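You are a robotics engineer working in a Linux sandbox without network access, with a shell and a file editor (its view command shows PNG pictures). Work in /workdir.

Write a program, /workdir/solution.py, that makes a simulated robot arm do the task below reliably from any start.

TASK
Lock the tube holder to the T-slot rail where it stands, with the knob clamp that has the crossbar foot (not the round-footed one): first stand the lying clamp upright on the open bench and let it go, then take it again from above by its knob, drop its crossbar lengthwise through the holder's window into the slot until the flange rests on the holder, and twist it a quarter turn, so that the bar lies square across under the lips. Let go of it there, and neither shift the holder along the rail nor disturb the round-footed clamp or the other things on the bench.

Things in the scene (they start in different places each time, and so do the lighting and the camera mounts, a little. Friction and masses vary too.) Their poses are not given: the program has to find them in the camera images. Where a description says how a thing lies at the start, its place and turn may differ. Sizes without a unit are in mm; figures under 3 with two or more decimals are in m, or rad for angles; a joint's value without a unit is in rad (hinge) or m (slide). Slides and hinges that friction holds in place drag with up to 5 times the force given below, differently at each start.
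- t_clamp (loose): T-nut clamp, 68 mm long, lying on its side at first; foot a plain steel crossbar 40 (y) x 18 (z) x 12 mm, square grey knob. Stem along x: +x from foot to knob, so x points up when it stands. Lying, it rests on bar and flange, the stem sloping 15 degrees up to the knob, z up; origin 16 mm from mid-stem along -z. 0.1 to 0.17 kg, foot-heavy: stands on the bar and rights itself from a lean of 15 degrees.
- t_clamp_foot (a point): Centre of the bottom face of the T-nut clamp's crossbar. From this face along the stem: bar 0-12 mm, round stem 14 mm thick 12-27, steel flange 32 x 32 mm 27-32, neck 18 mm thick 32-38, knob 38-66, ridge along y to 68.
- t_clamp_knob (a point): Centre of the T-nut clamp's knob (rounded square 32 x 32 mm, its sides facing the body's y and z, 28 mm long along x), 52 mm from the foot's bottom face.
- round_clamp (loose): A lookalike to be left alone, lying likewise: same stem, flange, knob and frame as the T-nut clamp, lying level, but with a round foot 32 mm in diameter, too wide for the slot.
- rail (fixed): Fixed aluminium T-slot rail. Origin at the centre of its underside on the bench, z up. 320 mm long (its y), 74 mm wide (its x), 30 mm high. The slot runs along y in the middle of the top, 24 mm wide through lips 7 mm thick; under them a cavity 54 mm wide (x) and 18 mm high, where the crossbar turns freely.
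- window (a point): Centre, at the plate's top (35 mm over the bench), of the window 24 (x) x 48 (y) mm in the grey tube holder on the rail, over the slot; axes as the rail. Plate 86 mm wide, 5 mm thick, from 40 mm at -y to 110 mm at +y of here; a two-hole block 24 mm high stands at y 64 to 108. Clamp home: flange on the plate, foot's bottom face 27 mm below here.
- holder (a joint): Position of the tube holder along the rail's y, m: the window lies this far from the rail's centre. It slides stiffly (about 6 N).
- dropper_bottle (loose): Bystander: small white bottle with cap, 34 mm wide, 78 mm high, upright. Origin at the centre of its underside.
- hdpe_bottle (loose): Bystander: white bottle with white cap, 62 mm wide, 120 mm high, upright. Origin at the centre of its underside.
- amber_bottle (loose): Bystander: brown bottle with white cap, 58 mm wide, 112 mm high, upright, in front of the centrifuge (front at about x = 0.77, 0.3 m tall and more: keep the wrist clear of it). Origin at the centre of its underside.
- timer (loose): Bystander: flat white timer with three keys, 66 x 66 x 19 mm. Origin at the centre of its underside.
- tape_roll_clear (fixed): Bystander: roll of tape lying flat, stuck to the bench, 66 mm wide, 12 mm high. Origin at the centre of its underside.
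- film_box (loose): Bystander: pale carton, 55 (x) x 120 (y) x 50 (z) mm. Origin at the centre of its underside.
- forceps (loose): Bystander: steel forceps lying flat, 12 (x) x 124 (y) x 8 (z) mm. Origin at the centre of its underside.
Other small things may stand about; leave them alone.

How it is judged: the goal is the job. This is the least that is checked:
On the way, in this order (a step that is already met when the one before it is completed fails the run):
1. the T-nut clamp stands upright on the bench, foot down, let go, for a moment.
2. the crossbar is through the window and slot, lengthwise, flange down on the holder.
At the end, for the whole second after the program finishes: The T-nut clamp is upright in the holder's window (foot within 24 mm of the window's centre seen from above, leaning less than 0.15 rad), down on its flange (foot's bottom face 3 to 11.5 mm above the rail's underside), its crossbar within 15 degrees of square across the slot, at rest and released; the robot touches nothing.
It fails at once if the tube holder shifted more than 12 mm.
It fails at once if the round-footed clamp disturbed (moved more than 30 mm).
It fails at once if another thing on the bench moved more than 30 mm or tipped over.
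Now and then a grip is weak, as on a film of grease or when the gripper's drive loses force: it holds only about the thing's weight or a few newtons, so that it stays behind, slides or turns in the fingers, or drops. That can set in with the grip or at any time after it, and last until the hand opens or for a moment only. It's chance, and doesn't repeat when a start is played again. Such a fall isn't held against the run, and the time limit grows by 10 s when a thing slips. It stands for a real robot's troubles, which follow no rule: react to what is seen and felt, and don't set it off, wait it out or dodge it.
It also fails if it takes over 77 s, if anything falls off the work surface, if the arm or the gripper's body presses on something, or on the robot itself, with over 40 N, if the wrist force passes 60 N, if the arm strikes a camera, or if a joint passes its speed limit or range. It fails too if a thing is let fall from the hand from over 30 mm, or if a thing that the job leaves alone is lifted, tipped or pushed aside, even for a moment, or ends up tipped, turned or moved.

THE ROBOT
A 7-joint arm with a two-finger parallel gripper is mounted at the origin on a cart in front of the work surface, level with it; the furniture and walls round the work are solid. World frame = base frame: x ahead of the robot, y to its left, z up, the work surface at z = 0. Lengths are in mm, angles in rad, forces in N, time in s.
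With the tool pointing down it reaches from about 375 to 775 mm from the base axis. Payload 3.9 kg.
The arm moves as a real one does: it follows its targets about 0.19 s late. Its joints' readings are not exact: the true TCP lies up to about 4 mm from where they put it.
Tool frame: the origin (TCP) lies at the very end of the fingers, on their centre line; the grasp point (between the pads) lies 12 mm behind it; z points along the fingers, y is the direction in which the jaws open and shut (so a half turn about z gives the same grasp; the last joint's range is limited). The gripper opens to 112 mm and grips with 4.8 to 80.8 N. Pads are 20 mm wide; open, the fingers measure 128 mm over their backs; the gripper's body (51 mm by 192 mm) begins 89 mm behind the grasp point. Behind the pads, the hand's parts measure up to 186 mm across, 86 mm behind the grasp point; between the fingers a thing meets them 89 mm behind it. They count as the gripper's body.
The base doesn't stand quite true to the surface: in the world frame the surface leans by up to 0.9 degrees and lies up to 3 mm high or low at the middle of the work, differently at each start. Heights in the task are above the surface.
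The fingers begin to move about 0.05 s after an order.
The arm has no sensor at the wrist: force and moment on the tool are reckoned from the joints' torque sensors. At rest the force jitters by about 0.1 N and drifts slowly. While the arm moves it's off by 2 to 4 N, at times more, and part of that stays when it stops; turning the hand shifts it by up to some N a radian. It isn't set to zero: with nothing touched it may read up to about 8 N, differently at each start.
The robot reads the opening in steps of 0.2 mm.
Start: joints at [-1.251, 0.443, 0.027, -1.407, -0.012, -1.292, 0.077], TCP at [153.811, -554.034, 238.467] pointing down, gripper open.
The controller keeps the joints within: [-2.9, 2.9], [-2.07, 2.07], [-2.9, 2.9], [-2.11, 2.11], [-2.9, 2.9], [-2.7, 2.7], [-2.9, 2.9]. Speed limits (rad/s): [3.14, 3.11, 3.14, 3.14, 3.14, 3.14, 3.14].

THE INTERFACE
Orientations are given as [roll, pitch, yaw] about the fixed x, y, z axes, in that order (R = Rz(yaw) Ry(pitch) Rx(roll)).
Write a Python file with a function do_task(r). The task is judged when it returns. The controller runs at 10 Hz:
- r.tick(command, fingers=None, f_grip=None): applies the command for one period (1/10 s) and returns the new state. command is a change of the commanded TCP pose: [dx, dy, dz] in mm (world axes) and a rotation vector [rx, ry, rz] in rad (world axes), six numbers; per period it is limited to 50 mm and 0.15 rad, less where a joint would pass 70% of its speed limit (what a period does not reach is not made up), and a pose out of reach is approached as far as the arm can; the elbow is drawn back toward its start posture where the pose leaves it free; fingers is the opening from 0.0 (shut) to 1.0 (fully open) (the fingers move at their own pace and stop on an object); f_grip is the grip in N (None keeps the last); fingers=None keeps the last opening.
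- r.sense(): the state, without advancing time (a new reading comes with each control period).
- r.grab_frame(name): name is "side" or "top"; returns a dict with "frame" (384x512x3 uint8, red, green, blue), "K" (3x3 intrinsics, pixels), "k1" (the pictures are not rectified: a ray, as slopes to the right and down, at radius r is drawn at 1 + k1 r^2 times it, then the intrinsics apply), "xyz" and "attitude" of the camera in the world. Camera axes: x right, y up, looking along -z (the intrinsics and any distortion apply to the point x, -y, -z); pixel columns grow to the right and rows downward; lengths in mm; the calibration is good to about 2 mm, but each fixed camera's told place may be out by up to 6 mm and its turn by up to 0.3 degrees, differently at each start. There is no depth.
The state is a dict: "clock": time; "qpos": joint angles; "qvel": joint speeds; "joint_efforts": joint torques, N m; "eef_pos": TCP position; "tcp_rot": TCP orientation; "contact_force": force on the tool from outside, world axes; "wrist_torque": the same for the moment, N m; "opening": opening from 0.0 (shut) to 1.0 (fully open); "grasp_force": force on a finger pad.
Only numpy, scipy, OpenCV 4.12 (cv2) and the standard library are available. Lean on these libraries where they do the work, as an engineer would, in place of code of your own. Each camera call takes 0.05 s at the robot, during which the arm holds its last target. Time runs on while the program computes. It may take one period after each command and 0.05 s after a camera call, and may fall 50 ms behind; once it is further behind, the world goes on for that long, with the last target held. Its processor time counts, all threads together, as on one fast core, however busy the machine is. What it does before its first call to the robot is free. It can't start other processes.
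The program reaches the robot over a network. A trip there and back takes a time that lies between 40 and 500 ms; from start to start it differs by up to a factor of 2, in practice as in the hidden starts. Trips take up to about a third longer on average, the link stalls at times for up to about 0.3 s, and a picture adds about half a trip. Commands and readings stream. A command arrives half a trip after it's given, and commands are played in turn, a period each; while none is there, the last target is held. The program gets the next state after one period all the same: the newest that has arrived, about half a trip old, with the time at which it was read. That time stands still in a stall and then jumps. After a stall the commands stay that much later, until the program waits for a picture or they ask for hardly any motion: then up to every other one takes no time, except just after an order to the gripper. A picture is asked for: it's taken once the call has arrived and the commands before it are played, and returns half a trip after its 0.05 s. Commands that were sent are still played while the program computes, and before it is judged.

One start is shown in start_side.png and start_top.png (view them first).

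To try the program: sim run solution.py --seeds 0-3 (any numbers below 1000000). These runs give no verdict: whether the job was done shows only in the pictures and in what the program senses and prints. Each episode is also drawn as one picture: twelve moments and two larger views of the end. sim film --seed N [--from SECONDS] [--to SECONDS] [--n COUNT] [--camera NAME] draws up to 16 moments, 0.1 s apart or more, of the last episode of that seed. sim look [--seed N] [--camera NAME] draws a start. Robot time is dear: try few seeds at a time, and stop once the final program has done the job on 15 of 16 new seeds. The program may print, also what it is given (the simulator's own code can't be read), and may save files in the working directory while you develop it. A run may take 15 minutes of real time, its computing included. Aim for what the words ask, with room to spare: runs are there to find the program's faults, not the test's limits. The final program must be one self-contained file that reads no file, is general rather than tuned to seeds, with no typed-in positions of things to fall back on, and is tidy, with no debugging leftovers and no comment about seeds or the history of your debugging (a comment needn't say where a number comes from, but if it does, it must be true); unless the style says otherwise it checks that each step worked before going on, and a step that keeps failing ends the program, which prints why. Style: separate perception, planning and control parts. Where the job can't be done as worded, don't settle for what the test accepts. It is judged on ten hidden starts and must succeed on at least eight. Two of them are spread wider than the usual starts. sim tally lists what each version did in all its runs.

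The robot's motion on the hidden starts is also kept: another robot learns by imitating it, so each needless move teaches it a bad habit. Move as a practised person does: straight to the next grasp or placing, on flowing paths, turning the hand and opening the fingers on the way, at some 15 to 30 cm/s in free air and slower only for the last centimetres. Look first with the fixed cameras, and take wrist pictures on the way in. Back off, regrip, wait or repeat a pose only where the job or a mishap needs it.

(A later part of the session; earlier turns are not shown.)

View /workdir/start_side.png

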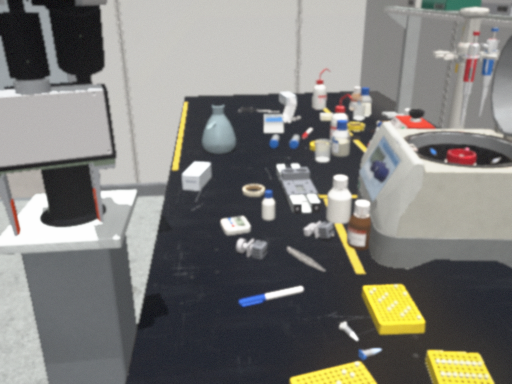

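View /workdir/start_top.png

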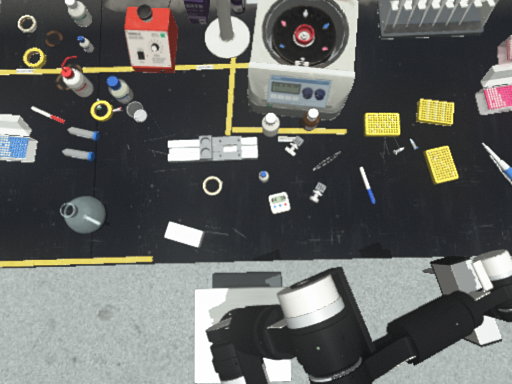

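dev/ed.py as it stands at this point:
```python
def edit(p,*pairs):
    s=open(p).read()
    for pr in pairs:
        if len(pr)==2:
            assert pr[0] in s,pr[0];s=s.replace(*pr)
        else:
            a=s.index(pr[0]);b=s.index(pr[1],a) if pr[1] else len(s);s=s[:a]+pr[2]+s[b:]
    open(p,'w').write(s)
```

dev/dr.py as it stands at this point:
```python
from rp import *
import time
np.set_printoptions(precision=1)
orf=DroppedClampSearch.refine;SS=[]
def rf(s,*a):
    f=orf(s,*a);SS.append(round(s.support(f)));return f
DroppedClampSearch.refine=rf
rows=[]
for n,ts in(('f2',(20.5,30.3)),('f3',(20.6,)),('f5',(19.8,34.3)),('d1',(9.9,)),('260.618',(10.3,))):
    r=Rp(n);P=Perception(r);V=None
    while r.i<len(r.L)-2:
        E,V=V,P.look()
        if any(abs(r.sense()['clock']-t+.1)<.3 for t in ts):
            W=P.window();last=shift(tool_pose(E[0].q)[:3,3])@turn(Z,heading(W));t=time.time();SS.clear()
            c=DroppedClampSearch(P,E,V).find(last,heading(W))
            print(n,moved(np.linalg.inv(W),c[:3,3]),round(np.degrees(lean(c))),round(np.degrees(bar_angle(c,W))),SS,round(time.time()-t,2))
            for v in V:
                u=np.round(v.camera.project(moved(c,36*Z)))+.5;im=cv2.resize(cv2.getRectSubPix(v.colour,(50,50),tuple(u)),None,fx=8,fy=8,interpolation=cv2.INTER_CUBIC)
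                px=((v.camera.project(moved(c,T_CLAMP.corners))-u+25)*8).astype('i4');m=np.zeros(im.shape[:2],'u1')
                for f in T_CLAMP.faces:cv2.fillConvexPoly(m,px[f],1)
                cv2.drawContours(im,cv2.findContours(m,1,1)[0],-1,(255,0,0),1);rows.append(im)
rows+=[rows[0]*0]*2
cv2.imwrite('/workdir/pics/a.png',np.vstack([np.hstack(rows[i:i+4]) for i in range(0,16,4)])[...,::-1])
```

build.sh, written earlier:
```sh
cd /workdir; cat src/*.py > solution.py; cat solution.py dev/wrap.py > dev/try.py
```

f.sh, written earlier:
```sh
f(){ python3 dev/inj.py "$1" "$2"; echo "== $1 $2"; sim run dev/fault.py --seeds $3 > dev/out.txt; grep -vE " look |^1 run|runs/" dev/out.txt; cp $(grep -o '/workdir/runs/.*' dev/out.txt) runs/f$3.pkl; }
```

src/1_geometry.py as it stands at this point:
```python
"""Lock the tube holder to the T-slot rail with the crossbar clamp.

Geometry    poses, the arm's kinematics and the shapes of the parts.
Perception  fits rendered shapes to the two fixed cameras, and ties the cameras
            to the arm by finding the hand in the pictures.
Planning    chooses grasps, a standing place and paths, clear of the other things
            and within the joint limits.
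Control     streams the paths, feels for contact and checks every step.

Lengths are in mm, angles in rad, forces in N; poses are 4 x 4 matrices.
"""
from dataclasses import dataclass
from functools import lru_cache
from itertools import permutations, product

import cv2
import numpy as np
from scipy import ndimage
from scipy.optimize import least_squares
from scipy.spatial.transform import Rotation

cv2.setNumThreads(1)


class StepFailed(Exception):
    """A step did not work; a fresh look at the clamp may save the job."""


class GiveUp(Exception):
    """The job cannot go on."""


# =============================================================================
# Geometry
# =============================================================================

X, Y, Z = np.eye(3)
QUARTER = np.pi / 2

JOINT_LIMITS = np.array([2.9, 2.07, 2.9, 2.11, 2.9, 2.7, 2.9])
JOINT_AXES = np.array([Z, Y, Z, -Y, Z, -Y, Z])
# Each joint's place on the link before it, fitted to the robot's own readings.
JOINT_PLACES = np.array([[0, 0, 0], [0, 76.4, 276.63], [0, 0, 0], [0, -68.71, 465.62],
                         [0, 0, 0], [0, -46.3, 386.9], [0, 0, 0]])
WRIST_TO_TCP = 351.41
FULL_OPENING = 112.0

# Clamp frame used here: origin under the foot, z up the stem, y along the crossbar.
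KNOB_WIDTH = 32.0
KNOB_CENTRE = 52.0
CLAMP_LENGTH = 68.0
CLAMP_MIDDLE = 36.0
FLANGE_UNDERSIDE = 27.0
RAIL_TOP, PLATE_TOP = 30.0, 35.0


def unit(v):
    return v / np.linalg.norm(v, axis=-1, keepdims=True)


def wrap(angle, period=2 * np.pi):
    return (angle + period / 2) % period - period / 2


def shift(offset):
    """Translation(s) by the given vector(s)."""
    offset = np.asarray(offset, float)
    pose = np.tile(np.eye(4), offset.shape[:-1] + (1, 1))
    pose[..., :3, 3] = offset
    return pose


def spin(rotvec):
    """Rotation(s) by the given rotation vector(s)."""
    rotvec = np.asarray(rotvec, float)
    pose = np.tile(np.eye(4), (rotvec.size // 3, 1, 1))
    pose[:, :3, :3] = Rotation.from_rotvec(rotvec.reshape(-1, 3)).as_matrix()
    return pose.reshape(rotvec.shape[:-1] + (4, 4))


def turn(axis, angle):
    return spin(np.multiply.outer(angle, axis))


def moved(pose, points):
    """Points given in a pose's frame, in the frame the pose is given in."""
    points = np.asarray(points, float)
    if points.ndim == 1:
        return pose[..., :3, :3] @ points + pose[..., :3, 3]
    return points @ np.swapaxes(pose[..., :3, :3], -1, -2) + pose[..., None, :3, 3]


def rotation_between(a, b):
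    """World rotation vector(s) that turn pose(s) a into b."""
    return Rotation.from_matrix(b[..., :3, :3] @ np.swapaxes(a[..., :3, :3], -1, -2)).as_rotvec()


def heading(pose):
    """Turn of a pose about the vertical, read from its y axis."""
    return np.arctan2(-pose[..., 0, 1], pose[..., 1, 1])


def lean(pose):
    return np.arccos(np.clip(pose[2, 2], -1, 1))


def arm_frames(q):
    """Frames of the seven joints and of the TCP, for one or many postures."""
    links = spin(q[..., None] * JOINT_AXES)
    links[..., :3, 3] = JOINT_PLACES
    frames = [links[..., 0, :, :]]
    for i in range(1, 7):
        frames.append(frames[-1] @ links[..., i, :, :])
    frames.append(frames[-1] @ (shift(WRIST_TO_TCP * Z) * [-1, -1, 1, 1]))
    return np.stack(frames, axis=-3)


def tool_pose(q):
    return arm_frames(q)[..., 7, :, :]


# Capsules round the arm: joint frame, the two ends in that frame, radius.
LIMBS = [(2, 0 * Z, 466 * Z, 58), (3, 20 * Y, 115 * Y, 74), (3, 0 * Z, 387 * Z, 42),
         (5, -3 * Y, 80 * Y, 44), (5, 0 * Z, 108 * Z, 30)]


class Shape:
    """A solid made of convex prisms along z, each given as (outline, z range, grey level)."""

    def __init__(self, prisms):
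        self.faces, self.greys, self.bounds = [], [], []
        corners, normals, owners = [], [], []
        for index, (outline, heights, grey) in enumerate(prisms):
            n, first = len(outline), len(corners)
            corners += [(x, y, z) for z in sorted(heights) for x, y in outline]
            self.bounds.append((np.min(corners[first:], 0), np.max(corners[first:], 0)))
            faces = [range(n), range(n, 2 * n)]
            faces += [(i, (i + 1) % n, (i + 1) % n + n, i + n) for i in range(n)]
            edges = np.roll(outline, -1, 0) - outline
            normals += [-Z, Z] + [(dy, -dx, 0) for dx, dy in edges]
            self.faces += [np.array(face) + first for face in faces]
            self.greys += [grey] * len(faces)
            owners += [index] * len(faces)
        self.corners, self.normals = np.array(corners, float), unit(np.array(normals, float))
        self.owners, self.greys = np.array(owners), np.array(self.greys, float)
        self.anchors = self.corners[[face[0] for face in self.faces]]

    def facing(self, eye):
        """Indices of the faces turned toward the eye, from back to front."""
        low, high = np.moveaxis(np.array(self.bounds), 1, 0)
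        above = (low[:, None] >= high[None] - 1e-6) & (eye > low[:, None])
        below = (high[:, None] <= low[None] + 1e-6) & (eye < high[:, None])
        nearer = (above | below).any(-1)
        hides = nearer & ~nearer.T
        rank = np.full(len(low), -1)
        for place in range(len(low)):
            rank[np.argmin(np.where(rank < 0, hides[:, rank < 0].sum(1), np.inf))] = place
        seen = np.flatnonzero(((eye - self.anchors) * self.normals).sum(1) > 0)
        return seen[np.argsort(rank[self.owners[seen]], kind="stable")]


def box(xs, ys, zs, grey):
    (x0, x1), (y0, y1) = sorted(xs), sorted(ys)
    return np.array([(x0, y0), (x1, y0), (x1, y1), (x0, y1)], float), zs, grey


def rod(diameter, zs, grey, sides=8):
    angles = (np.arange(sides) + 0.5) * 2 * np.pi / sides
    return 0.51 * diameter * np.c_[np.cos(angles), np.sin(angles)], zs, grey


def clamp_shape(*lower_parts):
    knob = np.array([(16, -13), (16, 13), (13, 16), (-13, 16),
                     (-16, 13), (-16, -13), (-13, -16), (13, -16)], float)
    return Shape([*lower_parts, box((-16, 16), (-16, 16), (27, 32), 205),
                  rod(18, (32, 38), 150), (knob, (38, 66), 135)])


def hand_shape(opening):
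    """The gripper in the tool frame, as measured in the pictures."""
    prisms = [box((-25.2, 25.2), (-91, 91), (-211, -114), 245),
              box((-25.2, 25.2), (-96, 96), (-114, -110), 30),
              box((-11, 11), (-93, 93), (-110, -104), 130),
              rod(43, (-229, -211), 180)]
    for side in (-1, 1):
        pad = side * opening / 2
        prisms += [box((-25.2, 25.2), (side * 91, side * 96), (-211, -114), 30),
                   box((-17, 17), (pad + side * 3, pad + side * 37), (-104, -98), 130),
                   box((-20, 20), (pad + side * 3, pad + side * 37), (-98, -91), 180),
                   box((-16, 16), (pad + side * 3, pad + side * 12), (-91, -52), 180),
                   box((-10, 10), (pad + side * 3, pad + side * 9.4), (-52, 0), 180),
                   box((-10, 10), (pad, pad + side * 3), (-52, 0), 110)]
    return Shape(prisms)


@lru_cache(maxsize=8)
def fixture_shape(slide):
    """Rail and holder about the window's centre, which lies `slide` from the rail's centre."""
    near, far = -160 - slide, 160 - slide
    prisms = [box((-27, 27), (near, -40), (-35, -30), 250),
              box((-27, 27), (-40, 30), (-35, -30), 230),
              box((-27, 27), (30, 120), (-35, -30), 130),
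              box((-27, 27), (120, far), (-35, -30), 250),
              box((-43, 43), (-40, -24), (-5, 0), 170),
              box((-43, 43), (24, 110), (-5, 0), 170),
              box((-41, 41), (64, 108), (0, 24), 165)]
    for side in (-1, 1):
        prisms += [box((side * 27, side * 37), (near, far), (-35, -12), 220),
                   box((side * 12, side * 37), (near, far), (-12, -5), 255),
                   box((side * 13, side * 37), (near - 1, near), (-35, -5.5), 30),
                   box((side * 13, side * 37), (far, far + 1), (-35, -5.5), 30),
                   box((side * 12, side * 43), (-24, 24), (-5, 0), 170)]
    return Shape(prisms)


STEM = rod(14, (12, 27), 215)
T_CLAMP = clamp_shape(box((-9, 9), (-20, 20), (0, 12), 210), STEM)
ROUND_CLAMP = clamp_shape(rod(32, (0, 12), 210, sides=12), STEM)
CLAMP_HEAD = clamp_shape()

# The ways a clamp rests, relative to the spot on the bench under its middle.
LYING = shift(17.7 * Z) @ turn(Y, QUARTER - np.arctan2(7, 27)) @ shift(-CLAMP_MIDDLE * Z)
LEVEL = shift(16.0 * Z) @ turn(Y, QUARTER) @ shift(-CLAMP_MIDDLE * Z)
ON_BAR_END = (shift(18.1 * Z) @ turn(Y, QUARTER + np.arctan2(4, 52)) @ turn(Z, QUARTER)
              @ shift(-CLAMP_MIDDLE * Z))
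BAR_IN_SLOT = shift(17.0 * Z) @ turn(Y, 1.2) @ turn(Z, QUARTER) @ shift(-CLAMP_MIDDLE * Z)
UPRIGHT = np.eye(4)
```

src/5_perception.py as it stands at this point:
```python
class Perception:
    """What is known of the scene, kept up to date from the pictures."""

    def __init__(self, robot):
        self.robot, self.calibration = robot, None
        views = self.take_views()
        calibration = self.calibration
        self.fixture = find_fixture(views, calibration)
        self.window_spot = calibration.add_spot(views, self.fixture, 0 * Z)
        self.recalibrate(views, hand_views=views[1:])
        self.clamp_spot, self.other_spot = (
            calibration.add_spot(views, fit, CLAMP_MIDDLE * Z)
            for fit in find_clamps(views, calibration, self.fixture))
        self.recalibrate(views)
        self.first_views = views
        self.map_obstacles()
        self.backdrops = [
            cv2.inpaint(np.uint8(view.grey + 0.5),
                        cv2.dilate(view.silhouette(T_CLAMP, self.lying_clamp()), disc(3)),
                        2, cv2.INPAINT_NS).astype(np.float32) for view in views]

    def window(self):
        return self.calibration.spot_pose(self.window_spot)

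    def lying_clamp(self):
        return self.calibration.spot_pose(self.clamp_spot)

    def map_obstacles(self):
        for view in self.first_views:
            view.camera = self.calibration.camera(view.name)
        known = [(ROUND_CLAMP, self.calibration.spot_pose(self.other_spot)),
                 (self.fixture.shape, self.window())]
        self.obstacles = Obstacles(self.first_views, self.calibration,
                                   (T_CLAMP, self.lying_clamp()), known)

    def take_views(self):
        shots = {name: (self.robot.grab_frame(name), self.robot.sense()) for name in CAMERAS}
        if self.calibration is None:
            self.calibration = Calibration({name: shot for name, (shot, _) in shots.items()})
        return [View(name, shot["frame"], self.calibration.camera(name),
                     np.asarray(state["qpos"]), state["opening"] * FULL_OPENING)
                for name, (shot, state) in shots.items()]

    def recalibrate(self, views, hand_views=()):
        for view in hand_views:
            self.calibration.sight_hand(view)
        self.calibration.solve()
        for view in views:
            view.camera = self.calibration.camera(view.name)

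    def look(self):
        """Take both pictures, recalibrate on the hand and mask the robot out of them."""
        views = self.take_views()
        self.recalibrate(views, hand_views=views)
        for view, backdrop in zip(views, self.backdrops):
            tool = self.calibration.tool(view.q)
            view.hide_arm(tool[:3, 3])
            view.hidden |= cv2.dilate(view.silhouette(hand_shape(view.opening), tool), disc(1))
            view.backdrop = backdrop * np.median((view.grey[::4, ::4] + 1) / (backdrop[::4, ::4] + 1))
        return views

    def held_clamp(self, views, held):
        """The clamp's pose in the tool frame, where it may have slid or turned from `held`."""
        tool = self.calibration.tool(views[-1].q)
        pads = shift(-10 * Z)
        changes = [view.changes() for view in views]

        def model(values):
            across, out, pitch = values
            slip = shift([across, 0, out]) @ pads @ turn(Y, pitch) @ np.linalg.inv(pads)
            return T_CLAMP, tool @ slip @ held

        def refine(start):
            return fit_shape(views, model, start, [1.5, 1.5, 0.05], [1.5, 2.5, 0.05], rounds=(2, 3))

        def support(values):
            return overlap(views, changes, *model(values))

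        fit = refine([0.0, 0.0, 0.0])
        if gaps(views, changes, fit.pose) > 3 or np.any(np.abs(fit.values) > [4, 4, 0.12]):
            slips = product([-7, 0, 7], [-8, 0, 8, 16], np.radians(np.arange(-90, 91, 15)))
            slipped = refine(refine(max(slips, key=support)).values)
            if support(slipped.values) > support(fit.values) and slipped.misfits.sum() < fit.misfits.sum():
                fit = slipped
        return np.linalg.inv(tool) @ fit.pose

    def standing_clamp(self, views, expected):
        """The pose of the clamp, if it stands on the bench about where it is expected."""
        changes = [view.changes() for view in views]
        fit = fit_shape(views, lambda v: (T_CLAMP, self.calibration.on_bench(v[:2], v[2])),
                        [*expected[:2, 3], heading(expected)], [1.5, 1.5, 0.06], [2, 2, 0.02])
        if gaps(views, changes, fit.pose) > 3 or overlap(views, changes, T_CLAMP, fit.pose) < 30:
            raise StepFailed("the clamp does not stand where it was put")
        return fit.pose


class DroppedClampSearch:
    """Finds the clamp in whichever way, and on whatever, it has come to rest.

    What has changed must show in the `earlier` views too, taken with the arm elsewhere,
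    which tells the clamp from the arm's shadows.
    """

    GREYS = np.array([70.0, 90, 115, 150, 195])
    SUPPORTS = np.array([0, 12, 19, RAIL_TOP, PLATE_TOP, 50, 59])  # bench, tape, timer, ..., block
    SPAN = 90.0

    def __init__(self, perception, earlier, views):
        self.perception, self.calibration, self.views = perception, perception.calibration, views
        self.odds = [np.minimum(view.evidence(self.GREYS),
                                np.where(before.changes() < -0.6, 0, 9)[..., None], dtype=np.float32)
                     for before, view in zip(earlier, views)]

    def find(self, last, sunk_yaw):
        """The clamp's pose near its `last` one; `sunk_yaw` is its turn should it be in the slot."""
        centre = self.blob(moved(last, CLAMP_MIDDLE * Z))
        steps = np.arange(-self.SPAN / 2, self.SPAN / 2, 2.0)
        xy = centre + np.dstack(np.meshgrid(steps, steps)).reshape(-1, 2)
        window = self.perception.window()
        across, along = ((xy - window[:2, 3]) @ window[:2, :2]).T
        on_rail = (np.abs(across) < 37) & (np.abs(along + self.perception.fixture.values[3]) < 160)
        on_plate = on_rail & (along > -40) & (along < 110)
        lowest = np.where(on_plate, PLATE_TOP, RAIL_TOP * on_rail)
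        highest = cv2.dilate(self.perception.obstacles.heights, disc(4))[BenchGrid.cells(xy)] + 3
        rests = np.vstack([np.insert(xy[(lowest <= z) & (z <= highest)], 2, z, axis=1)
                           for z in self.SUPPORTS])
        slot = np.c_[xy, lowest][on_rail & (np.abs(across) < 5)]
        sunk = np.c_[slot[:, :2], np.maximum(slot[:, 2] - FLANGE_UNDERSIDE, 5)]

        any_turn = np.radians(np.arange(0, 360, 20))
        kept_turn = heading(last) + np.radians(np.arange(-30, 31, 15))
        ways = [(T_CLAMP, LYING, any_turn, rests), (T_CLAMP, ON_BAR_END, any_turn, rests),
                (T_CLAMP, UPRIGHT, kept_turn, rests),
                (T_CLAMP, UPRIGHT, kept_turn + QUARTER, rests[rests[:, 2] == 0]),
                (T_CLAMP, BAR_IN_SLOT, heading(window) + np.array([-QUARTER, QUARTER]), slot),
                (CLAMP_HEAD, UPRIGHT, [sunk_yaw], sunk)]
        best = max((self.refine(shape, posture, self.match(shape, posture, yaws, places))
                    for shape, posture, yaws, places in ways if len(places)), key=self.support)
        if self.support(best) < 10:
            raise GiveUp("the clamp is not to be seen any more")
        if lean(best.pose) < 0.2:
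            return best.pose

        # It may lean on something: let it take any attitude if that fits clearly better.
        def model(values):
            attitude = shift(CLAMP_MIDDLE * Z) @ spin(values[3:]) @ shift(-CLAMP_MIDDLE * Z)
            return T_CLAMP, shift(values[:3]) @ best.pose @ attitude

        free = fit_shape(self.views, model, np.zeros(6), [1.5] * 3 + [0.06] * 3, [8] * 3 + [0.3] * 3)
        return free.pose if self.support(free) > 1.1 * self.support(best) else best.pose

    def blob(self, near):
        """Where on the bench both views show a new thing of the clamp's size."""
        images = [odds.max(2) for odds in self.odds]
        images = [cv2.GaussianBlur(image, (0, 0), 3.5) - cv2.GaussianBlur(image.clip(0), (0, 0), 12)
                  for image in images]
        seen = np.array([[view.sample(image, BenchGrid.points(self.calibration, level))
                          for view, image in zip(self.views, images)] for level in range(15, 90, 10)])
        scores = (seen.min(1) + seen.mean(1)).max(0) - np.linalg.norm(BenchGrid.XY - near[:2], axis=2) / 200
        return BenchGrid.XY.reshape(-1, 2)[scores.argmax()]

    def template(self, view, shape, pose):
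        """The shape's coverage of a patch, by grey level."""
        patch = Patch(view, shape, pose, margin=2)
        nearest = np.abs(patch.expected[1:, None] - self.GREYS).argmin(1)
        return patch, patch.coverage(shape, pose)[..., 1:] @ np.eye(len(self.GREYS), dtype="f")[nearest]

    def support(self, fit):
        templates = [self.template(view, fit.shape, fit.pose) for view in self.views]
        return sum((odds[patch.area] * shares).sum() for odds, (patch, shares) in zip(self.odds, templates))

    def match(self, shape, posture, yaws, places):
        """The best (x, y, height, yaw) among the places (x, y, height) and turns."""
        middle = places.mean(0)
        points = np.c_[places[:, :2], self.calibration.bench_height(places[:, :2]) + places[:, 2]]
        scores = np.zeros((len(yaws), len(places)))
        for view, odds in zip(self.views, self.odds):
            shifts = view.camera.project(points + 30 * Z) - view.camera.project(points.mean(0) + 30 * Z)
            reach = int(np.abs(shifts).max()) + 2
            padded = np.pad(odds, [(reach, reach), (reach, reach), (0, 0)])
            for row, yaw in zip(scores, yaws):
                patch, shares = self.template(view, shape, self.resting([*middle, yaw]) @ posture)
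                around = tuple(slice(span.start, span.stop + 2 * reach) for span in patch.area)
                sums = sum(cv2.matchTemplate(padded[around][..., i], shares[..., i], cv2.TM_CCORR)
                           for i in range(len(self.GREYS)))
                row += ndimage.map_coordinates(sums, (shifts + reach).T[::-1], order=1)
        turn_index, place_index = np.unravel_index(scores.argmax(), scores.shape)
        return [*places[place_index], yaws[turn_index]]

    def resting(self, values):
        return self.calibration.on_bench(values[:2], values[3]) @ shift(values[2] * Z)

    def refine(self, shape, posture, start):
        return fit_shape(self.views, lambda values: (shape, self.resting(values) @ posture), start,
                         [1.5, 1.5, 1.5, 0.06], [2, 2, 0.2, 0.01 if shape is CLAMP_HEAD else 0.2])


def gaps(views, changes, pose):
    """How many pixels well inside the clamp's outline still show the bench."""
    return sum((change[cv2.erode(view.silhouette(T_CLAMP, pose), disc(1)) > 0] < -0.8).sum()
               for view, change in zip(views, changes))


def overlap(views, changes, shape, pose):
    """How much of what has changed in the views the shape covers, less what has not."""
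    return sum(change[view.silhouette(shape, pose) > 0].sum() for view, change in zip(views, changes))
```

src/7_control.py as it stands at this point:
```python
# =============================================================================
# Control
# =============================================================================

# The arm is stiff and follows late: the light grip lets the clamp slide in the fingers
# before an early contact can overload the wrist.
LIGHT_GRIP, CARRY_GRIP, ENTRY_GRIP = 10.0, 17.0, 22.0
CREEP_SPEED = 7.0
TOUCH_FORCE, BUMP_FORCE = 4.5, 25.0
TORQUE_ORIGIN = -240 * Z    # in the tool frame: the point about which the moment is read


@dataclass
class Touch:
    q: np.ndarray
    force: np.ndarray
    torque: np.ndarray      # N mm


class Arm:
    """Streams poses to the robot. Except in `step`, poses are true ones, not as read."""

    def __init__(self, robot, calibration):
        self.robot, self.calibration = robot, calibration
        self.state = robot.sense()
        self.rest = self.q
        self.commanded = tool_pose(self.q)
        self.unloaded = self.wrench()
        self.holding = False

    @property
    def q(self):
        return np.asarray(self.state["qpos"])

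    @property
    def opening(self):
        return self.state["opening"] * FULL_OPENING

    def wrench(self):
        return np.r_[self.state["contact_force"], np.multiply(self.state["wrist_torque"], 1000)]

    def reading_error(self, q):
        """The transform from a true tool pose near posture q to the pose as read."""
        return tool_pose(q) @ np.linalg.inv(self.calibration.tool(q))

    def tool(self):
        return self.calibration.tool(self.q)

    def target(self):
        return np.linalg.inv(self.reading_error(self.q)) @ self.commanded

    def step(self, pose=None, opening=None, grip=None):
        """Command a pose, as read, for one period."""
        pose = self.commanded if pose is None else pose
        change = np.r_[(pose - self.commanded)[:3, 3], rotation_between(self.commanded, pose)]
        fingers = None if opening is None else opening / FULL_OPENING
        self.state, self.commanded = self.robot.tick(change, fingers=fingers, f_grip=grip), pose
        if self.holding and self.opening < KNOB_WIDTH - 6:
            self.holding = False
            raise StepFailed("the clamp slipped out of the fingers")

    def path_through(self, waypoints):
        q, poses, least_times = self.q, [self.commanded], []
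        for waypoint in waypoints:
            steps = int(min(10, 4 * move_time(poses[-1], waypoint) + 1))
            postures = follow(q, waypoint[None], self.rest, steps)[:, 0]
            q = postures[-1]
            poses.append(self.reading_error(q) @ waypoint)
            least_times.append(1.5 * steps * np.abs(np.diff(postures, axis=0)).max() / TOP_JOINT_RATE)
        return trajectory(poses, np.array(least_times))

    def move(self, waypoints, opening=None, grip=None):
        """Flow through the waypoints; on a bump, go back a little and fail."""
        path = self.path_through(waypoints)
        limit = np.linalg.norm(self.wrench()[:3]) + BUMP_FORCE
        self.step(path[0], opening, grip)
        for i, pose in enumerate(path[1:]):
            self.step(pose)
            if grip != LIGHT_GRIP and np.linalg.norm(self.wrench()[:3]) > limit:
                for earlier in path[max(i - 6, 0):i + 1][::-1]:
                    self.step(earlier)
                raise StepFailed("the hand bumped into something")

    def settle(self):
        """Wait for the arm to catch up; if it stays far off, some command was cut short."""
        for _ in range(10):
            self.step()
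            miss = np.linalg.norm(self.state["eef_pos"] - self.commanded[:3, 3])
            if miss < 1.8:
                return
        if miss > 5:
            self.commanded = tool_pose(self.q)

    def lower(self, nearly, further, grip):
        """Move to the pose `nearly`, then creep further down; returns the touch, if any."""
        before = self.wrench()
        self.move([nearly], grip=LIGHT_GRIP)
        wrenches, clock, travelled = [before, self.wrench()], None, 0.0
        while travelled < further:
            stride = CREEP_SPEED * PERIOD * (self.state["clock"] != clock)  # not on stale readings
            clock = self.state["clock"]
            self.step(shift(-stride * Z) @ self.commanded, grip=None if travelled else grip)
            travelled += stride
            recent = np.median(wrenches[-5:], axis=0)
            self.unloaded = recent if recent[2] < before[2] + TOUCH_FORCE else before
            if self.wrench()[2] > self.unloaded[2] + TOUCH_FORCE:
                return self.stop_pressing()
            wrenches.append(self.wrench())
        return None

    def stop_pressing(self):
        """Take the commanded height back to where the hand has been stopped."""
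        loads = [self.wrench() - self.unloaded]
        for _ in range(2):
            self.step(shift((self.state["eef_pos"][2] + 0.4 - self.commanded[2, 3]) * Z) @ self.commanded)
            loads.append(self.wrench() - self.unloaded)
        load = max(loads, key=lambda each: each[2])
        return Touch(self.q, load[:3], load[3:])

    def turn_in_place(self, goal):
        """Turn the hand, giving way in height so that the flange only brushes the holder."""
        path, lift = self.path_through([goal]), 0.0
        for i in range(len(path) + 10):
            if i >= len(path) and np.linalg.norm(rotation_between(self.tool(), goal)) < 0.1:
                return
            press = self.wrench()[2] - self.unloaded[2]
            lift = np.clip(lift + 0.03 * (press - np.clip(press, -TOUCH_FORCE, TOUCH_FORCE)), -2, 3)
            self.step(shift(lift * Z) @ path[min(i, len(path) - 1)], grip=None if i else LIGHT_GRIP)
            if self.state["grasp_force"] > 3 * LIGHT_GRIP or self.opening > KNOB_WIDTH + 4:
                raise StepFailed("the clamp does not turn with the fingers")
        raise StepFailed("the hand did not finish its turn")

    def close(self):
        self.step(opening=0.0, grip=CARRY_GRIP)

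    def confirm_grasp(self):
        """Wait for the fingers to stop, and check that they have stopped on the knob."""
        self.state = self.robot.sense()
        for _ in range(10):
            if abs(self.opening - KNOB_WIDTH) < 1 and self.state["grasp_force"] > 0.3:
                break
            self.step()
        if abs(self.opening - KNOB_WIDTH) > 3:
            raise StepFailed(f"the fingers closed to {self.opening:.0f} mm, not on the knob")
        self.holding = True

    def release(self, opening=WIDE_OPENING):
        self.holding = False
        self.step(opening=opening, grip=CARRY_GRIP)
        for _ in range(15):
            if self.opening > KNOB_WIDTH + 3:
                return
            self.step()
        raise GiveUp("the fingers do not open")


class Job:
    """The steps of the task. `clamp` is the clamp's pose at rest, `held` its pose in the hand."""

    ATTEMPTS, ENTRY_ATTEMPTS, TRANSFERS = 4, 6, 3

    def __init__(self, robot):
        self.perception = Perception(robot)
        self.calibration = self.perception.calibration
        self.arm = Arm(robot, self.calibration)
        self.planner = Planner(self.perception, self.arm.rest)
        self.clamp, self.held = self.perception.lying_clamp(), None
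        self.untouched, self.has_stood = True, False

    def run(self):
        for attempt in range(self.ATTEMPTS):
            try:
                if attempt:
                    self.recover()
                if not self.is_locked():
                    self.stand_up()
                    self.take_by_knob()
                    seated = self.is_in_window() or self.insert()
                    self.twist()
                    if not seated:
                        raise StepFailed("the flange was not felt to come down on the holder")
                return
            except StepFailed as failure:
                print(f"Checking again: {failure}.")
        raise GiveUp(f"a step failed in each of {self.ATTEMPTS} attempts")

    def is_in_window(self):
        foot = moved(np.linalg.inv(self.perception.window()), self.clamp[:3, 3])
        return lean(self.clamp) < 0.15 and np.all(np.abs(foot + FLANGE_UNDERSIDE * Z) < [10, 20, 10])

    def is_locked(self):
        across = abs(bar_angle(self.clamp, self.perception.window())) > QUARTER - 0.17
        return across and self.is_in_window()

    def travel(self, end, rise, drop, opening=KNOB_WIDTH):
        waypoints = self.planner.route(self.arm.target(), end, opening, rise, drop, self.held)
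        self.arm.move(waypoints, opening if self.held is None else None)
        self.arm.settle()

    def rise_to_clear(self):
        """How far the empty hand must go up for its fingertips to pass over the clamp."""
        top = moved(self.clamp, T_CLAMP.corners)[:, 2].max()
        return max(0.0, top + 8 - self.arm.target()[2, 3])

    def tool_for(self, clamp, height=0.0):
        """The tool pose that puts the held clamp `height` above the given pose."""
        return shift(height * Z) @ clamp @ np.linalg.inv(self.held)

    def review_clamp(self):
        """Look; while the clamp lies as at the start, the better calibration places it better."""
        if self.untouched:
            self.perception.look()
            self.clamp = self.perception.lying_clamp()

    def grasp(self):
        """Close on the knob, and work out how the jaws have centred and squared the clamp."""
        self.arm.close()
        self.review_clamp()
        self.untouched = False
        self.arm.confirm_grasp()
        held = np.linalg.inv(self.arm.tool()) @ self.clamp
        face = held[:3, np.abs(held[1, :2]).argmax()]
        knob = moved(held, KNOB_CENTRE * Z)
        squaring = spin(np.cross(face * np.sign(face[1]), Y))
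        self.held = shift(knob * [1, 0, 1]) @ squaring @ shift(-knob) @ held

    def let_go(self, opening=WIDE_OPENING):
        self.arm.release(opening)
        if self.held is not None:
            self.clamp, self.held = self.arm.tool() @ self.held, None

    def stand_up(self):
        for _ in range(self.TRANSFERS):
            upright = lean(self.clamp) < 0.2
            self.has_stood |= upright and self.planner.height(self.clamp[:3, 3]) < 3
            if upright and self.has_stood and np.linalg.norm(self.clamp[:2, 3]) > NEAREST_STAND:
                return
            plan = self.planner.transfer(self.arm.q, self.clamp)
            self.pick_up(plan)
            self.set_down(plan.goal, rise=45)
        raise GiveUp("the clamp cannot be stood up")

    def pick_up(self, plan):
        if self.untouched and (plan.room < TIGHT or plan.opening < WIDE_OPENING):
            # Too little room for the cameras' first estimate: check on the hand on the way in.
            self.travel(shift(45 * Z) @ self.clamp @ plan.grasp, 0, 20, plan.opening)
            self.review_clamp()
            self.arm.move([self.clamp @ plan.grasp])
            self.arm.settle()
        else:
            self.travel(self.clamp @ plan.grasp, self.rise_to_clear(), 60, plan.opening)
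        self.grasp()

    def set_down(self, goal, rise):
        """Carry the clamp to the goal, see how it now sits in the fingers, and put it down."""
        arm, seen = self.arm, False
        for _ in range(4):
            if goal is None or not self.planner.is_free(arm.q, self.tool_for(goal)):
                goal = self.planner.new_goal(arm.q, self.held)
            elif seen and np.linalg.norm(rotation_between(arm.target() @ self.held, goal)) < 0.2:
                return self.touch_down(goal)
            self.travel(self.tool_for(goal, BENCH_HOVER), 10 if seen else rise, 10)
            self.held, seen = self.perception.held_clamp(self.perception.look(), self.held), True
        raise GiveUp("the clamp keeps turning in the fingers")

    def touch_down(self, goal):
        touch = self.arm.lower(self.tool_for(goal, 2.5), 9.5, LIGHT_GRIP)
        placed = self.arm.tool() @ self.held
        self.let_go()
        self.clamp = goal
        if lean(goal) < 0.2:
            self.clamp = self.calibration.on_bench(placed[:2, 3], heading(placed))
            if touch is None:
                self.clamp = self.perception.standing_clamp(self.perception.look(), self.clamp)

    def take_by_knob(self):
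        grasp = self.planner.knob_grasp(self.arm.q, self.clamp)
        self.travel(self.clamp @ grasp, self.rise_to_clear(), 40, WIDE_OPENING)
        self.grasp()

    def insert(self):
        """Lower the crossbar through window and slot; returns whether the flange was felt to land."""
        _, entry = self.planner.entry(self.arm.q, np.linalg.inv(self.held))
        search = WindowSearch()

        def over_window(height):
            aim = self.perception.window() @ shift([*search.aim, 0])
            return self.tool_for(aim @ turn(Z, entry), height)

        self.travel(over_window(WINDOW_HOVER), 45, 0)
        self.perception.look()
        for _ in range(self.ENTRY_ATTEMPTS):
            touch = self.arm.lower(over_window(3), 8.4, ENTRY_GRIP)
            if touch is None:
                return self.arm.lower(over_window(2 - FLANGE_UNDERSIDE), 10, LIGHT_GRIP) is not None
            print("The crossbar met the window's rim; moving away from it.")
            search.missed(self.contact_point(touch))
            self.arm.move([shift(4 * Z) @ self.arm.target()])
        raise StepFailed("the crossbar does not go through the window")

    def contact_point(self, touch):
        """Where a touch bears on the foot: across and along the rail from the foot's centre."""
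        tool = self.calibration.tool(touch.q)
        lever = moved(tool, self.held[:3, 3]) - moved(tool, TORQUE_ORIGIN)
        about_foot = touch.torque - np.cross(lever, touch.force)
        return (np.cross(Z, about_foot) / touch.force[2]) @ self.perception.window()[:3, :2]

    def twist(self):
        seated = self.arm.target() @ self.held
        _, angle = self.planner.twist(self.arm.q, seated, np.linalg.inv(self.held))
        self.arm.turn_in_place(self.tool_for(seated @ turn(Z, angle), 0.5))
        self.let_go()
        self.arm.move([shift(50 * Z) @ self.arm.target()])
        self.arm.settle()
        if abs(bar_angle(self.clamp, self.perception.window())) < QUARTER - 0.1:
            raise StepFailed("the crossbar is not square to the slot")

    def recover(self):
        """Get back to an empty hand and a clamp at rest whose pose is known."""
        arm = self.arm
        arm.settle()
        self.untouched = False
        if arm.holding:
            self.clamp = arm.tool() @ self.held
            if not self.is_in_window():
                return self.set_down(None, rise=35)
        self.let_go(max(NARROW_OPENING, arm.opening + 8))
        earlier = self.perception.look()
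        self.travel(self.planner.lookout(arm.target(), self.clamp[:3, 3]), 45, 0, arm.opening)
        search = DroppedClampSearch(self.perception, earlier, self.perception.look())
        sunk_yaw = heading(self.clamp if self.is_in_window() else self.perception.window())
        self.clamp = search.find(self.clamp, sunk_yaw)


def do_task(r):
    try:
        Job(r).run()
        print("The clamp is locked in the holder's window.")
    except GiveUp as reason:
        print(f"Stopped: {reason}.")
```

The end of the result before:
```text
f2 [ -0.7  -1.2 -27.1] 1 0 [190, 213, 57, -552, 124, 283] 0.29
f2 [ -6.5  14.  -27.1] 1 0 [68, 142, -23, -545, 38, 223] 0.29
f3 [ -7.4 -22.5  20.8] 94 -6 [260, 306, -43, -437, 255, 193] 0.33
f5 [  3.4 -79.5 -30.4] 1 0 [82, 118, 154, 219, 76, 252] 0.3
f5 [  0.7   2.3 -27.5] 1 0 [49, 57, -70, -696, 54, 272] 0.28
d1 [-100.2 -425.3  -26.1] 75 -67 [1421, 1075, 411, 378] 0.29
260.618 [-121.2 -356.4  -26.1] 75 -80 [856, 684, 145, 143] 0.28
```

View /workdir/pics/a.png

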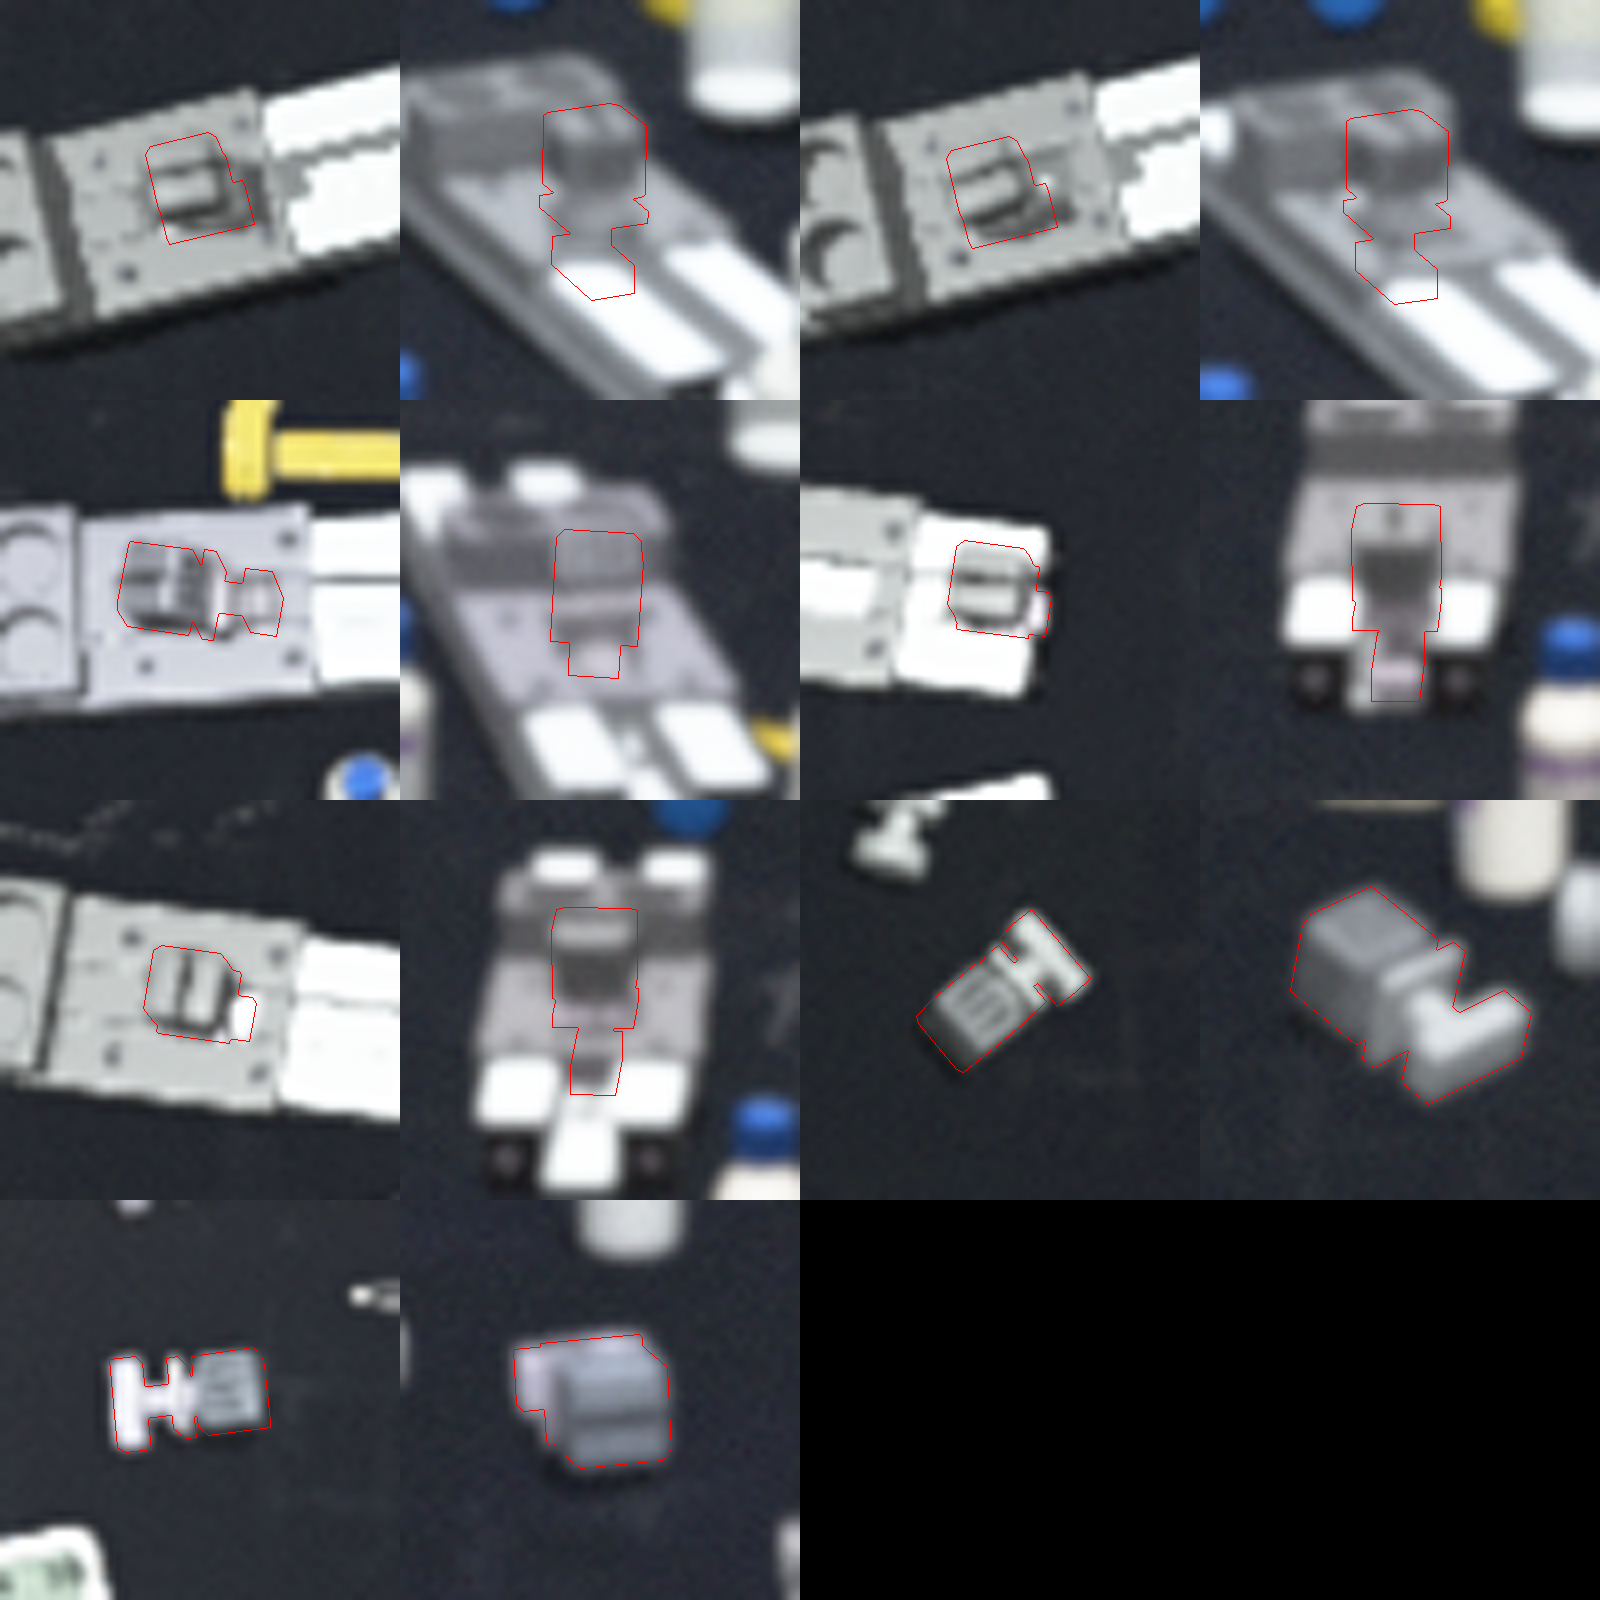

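```bash
cd /workdir; python3 - <<'E'
import sys;sys.path.insert(0,'dev')
from ed import edit
edit('src/1_geometry.py',("BAR_IN_SLOT = ","UPRIGHT =","""BAR_IN_SLOT = [shift(17.0 * Z) @ turn(Y, angle) @ turn(Z, QUARTER) @ shift(-CLAMP_MIDDLE * Z)
               for angle in (0.6, 1.0)]
"""))
edit('src/5_perception.py',
("""                (T_CLAMP, BAR_IN_SLOT, heading(window) + np.array([-QUARTER, QUARTER]), slot),
                (CLAMP_HEAD, UPRIGHT, [sunk_yaw], sunk)]
""","""                (CLAMP_HEAD, UPRIGHT, [sunk_yaw], sunk)]
        ways += [(CLAMP_HEAD, posture, heading(window) + np.array([-QUARTER, QUARTER]), slot)
                 for posture in BAR_IN_SLOT]
"""),("return T_CLAMP, shift(values[:3]) @ best.pose","return best.shape, shift(values[:3]) @ best.pose"))
edit('src/7_control.py',
("        self.untouched, self.has_stood = True, False\n","        self.untouched = True   # the clamp lies as it did at the start\n        self.entered = False    # the hand has led the crossbar into the window\n"),
("                if not self.is_locked():","            except StepFailed",'''                if self.is_locked():
                    return
                if not self.entered:
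                    self.stand_up()
                self.take_by_knob()
                seated = self.entered or self.insert()
                self.twist()
                if not seated:
                    raise StepFailed("the flange was not felt to come down on the holder")
                return
'''),
("    def is_in_window","    def travel",'''    def is_in_window(self):
        across, along, over = moved(np.linalg.inv(self.perception.window()), self.clamp[:3, 3])
        return lean(self.clamp) < 0.15 and abs(across) < 10 and abs(along) < 20 and over < -20

    def is_locked(self):
        return self.entered and abs(bar_angle(self.clamp, self.perception.window())) > QUARTER - 0.12

'''),
("            upright = lean(self.clamp) < 0.2\n","            plan = self",'''            foot = self.clamp[:3, 3]
            if (lean(self.clamp) < 0.2 and self.planner.height(foot) < 3
                    and np.linalg.norm(foot[:2]) > NEAREST_STAND):
                return
'''),
("            if touch is None:\n                return self.arm.lower","            if touch is None:\n                self.entered = True\n                return self.arm.lower"),
("        self.arm.turn_in_place(self.tool_for(seated @ turn(Z, angle), 0.5))\n",'''        if not self.arm.turn_in_place(self.tool_for(seated @ turn(Z, angle), 0.5)):
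            self.entered = False
            self.arm.move([self.tool_for(seated)], grip=LIGHT_GRIP)
            raise StepFailed("the crossbar does not turn freely")
'''),
("        if abs(bar_angle(self.clamp, self.perception.window())) < QUARTER - 0.1:","        if not self.is_locked():"),
('so that the flange only brushes the holder."""','so that the flange only brushes the holder.\n\n        Returns whether the turn was completed without jamming.\n        """'),
("< 0.1:\n                return\n            press = self.wrench()[2] - self.unloaded[2]\n",'''< 0.1:
                return True
            *sideways, press = (self.wrench() - self.unloaded)[:3]
            if (np.hypot(*sideways) > 18 or self.state["grasp_force"] > 2.5 * LIGHT_GRIP
                    or self.opening > KNOB_WIDTH + 3):
                return False
'''),
('''            if self.state["grasp_force"] > 3 *''',"    def close","        return False\n\n"),
("            self.clamp = arm.tool() @ self.held\n            if not self.is_in_window():\n                return self.set","            if not self.entered:\n                return self.set"),
("        if arm.holding:\n            if not self.entered:\n                return","        if arm.holding and not self.entered:\n            return"),
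("self.clamp if self.is_in_window() else","self.clamp if self.entered else"),
("search.find(self.clamp, sunk_yaw)\n","search.find(self.clamp, sunk_yaw)\n        self.entered = self.entered and self.is_in_window()\n"))
E
sh dev/build.sh; export OPENBLAS_NUM_THREADS=1; python3 dev/dr.py; mkdir -p runs/old; cp runs/f*.pkl runs/old; . dev/f.sh; f drop "'insert',24" 2; f drop "'insert',48" 10; f aim -6,-4 11
```

```text
f2 [ -5.7 -36.6 -12.8] 34 0 [190, 213, 57, -552, 283, 291, 270] 0.32
f2 [ -6.5  14.  -27.1] 1 0 [68, 142, -23, -545, 223, 195, 165] 0.31
f3 [ -7.4 -22.5  20.8] 94 -6 [260, 306, -43, -437, 193, 259, 264] 0.33
f5 [  3.4 -79.5 -30.4] 1 0 [82, 118, 154, 219, 252, 102, 136] 0.3
f5 [  0.7   2.3 -27.5] 1 0 [49, 57, -70, -696, 272, 165, 135] 0.29
d1 [-100.2 -425.3  -26.1] 75 -67 [1421, 1075, 411, 378] 0.29
260.618 [-121.2 -356.4  -26.1] 75 -80 [856, 684, 145, 143] 0.27
== drop 'insert',24
seed 2: ran (43.09 s, 3.14 s of it while the program computed)
  peaks (forces smoothed over 0.04 s; joint_speed as a share of its limit): {'wrist_N': 31.55, 'joint_speed': 0.35}
  printed:
      1.2-  1.3 transfer clamp [ 555.5 -261.6    6.8] tilts [ 5.7 69.3] op 62 room 40 cost 6.1 goal [465.   10.    0.7] lean 0.0
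      4.3-  4.7 grasp knob before [ 1.4  1.4 -6.8] F 16.8
      7.9-  7.9 held_clamp [ 1.8 -0.   1.4 -0.   2.  -0. ]
      7.9-  9.5 lower ('after 3.3 F [1.5 0.3 8.5]', 'xy err [ 0.  -0.6]')
     12.9- 13.3 grasp knob before [ 0.4 -0.6 -5.8] F 5.0
    Checking again: the clamp slipped out of the fingers.
     20.5- 20.9 find (array([ -4.6, -37.9, -12.8]), 'bar -0', array([671.6, 100.3,  24.9]), 34, array([-0. ,  0.6,  0.8]))
     20.9- 21.1 transfer clamp [671.6 100.3  24.9] tilts [ 3.9 30.4] op 62 room 20 cost 3.8 goal [540.   25.    1.2] lean 0.0
     23.4- 23.9 grasp knob before [-0.  -0.4 -7.3] F 16.9
    Checking again: the clamp slipped out of the fingers.
     28.8- 29.1 find (array([ -4.9,  -1.3, -27.2]), 'bar -0', array([663.5, 136.2,  10.6]), 1, array([0., 0., 1.]))
     29.1- 29.3 transfer clamp [663.5 136.2  10.6] tilts [0.6 0.6] op 62 room 20 cost 5.0 goal [540.  25.   1.] lean 0.0
     31.7- 32.3 grasp knob before [-0.1  0.  -1.5] F 16.4
    Checking again: the clamp slipped out of the fingers.
     37.3- 37.6 find (array([ -9.2, -38.5, -12.8]), 'bar -1', array([667.6,  98.8,  24.6]), 34, array([-0. ,  0.6,  0.8]))
     37.6- 37.8 transfer clamp [667.6  98.8  24.6] tilts [ 3.9 30.4] op 62 room 20 cost 3.7 goal [540.  25.   1.] lean 0.0
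     40.2- 40.6 grasp knob before [-0.4  2.8 -6.3] F 16.9
    Checking again: the clamp slipped out of the fingers.
    Stopped: a step failed in each of 4 attempts.
seed 2 drawn, picture: /workdir/pics/film_40_2.png
== drop 'insert',48
seed 10: ran (24.43 s, 1.12 s of it while the program computed)
  peaks (forces smoothed over 0.04 s; joint_speed as a share of its limit): {'wrist_N': 21.14, 'joint_speed': 0.43}
  printed:
      0.9-  1.1 transfer clamp [ 483.1 -255.4    8.2] tilts [25.2 50.2] op 62 room 40 cost 6.2 goal [ 555.  -215.    -0.2] lean 0.0
      5.1-  5.8 grasp knob before [-1.7  2.1 -6. ] F 16.7
      8.9-  8.9 held_clamp [-1.2 -0.  -0.5  0.   1.4 -0. ]
      8.9- 10.0 lower ('after 1.8 F [-2.4 -0.3 10.2]', 'xy err [ 1.  -1.5]')
     13.3- 13.8 grasp knob before [ 0.2  0.3 -4.4] F 17.0
     17.2- 19.0 lower (None, 'xy err [-0.  -0.1]')
     19.0- 19.9 lower ('after -4.0 F [-2.7  0.6 20.5]', 'xy err [ 1.2 -0.2]')
     19.9- 22.9 twist bar 89.3
    The clamp is locked in the holder's window.
seed 10 drawn, picture: /workdir/pics/film_41_10.png
== aim -6,-4
seed 11: ran (47.77 s, 1.53 s of it while the program computed)
  peaks (forces smoothed over 0.04 s; joint_speed as a share of its limit): {'wrist_N': 39.64, 'joint_speed': 0.42}
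  printed:
      1.1-  1.1 transfer clamp [ 550.1 -307.5    9.2] tilts [15.7 59.8] op 62 room 40 cost 6.7 goal [465.   40.   -0.5] lean 0.0
      4.0-  4.6 grasp knob before [ 1.9 -0.7 -6.1] F 16.9
      7.9-  8.0 held_clamp [ 4.7  0.   3.4 -0.   3.6 -0. ]
      8.0-  9.7 lower ('after 3.8 F [ 0.4  1.5 10.7]', 'xy err [-0.4 -0.7]')
     12.9- 13.3 grasp knob before [-0.3 -0.7 -5.6] F 16.9
     15.7- 16.8 lower ('after -1.5 F [-5.6  2.5 38.2]', 'xy err [ 1.9 -0.5]')
    The crossbar met the window's rim; moving away from it.
     16.8- 16.8 contact_point [0.1 2.4]
     17.2- 18.1 lower ('after -1.9 F [-2.1 -0.3 12.6]', 'xy err [ 0.2 -1.1]')
    The crossbar met the window's rim; moving away from it.
     18.1- 18.1 contact_point [-14.3  -0.8]
     18.5- 19.5 lower ('after -1.5 F [-1.6  2.9 13. ]', 'xy err [0.3 0. ]')
    The crossbar met the window's rim; moving away from it.
     19.5- 19.5 contact_point [-12.9 -54.7]
     19.9- 20.8 lower ('after -1.8 F [-2.4 -3.5 13.1]', 'xy err [ 1.1 -2.9]')
    The crossbar met the window's rim; moving away from it.
     20.8- 20.8 contact_point [26.  33.2]
     21.2- 22.1 lower ('after -1.9 F [-1.8  1.6 13.4]', 'xy err [0.8 0.4]')
    The crossbar met the window's rim; moving away from it.
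     22.1- 22.1 contact_point [-0.5 11.5]
     22.5- 23.4 lower ('after -1.9 F [-2.9 -0.5 16.4]', 'xy err [ 0.9 -2.4]')
    The crossbar met the window's rim; moving away from it.
     23.4- 23.4 contact_point [-4.4 24.8]
    Checking again: the crossbar does not go through the window.
     26.4- 26.5 held_clamp [-1.5  0.   6.9  0.   0.3  0. ]
     26.5- 28.1 lower ('after 4.9 F [-3.6 -1.1 14.4]', 'xy err [ 0.2 -0.7]')
     29.8- 30.2 grasp knob before [-0.2  0.2 -4.2] F 16.9
     32.7- 34.2 lower ('after 2.6 F [-1.5  0.6  9.1]', 'xy err [ 0.4 -0.4]')
    The crossbar met the window's rim; moving away from it.
     34.2- 34.2 contact_point [8.3 0.8]
     34.6- 35.5 lower ('after 2.8 F [-2.4  1.8 15.1]', 'xy err [ 2.3 -2.6]')
    The crossbar met the window's rim; moving away from it.
     35.5- 35.5 contact_point [  0.2 -22.5]
     35.9- 37.3 lower ('after 2.6 F [-1.8  0.5  8.2]', 'xy err [ 0.4 -0.4]')
    The crossbar met the window's rim; moving away from it.
     37.3- 37.3 contact_point [  7.4 -20.9]
     37.7- 39.4 lower ('after 2.7 F [-3.1  2.5 21.6]', 'xy err [ 0.9 -0.6]')
    The crossbar met the window's rim; moving away from it.
     39.4- 39.4 contact_point [-4.1 -7.8]
     39.8- 41.5 lower (None, 'xy err [ 0.7 -0.2]')
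     41.5- 42.9 lower ('after 1.6 F [-1.6  0.9  8.3]', 'xy err [ 0.5 -0.2]')
     42.9- 46.1 twist bar 89.7
    The clamp is locked in the holder's window.
seed 11 drawn, picture: /workdir/pics/film_42_11.png
```

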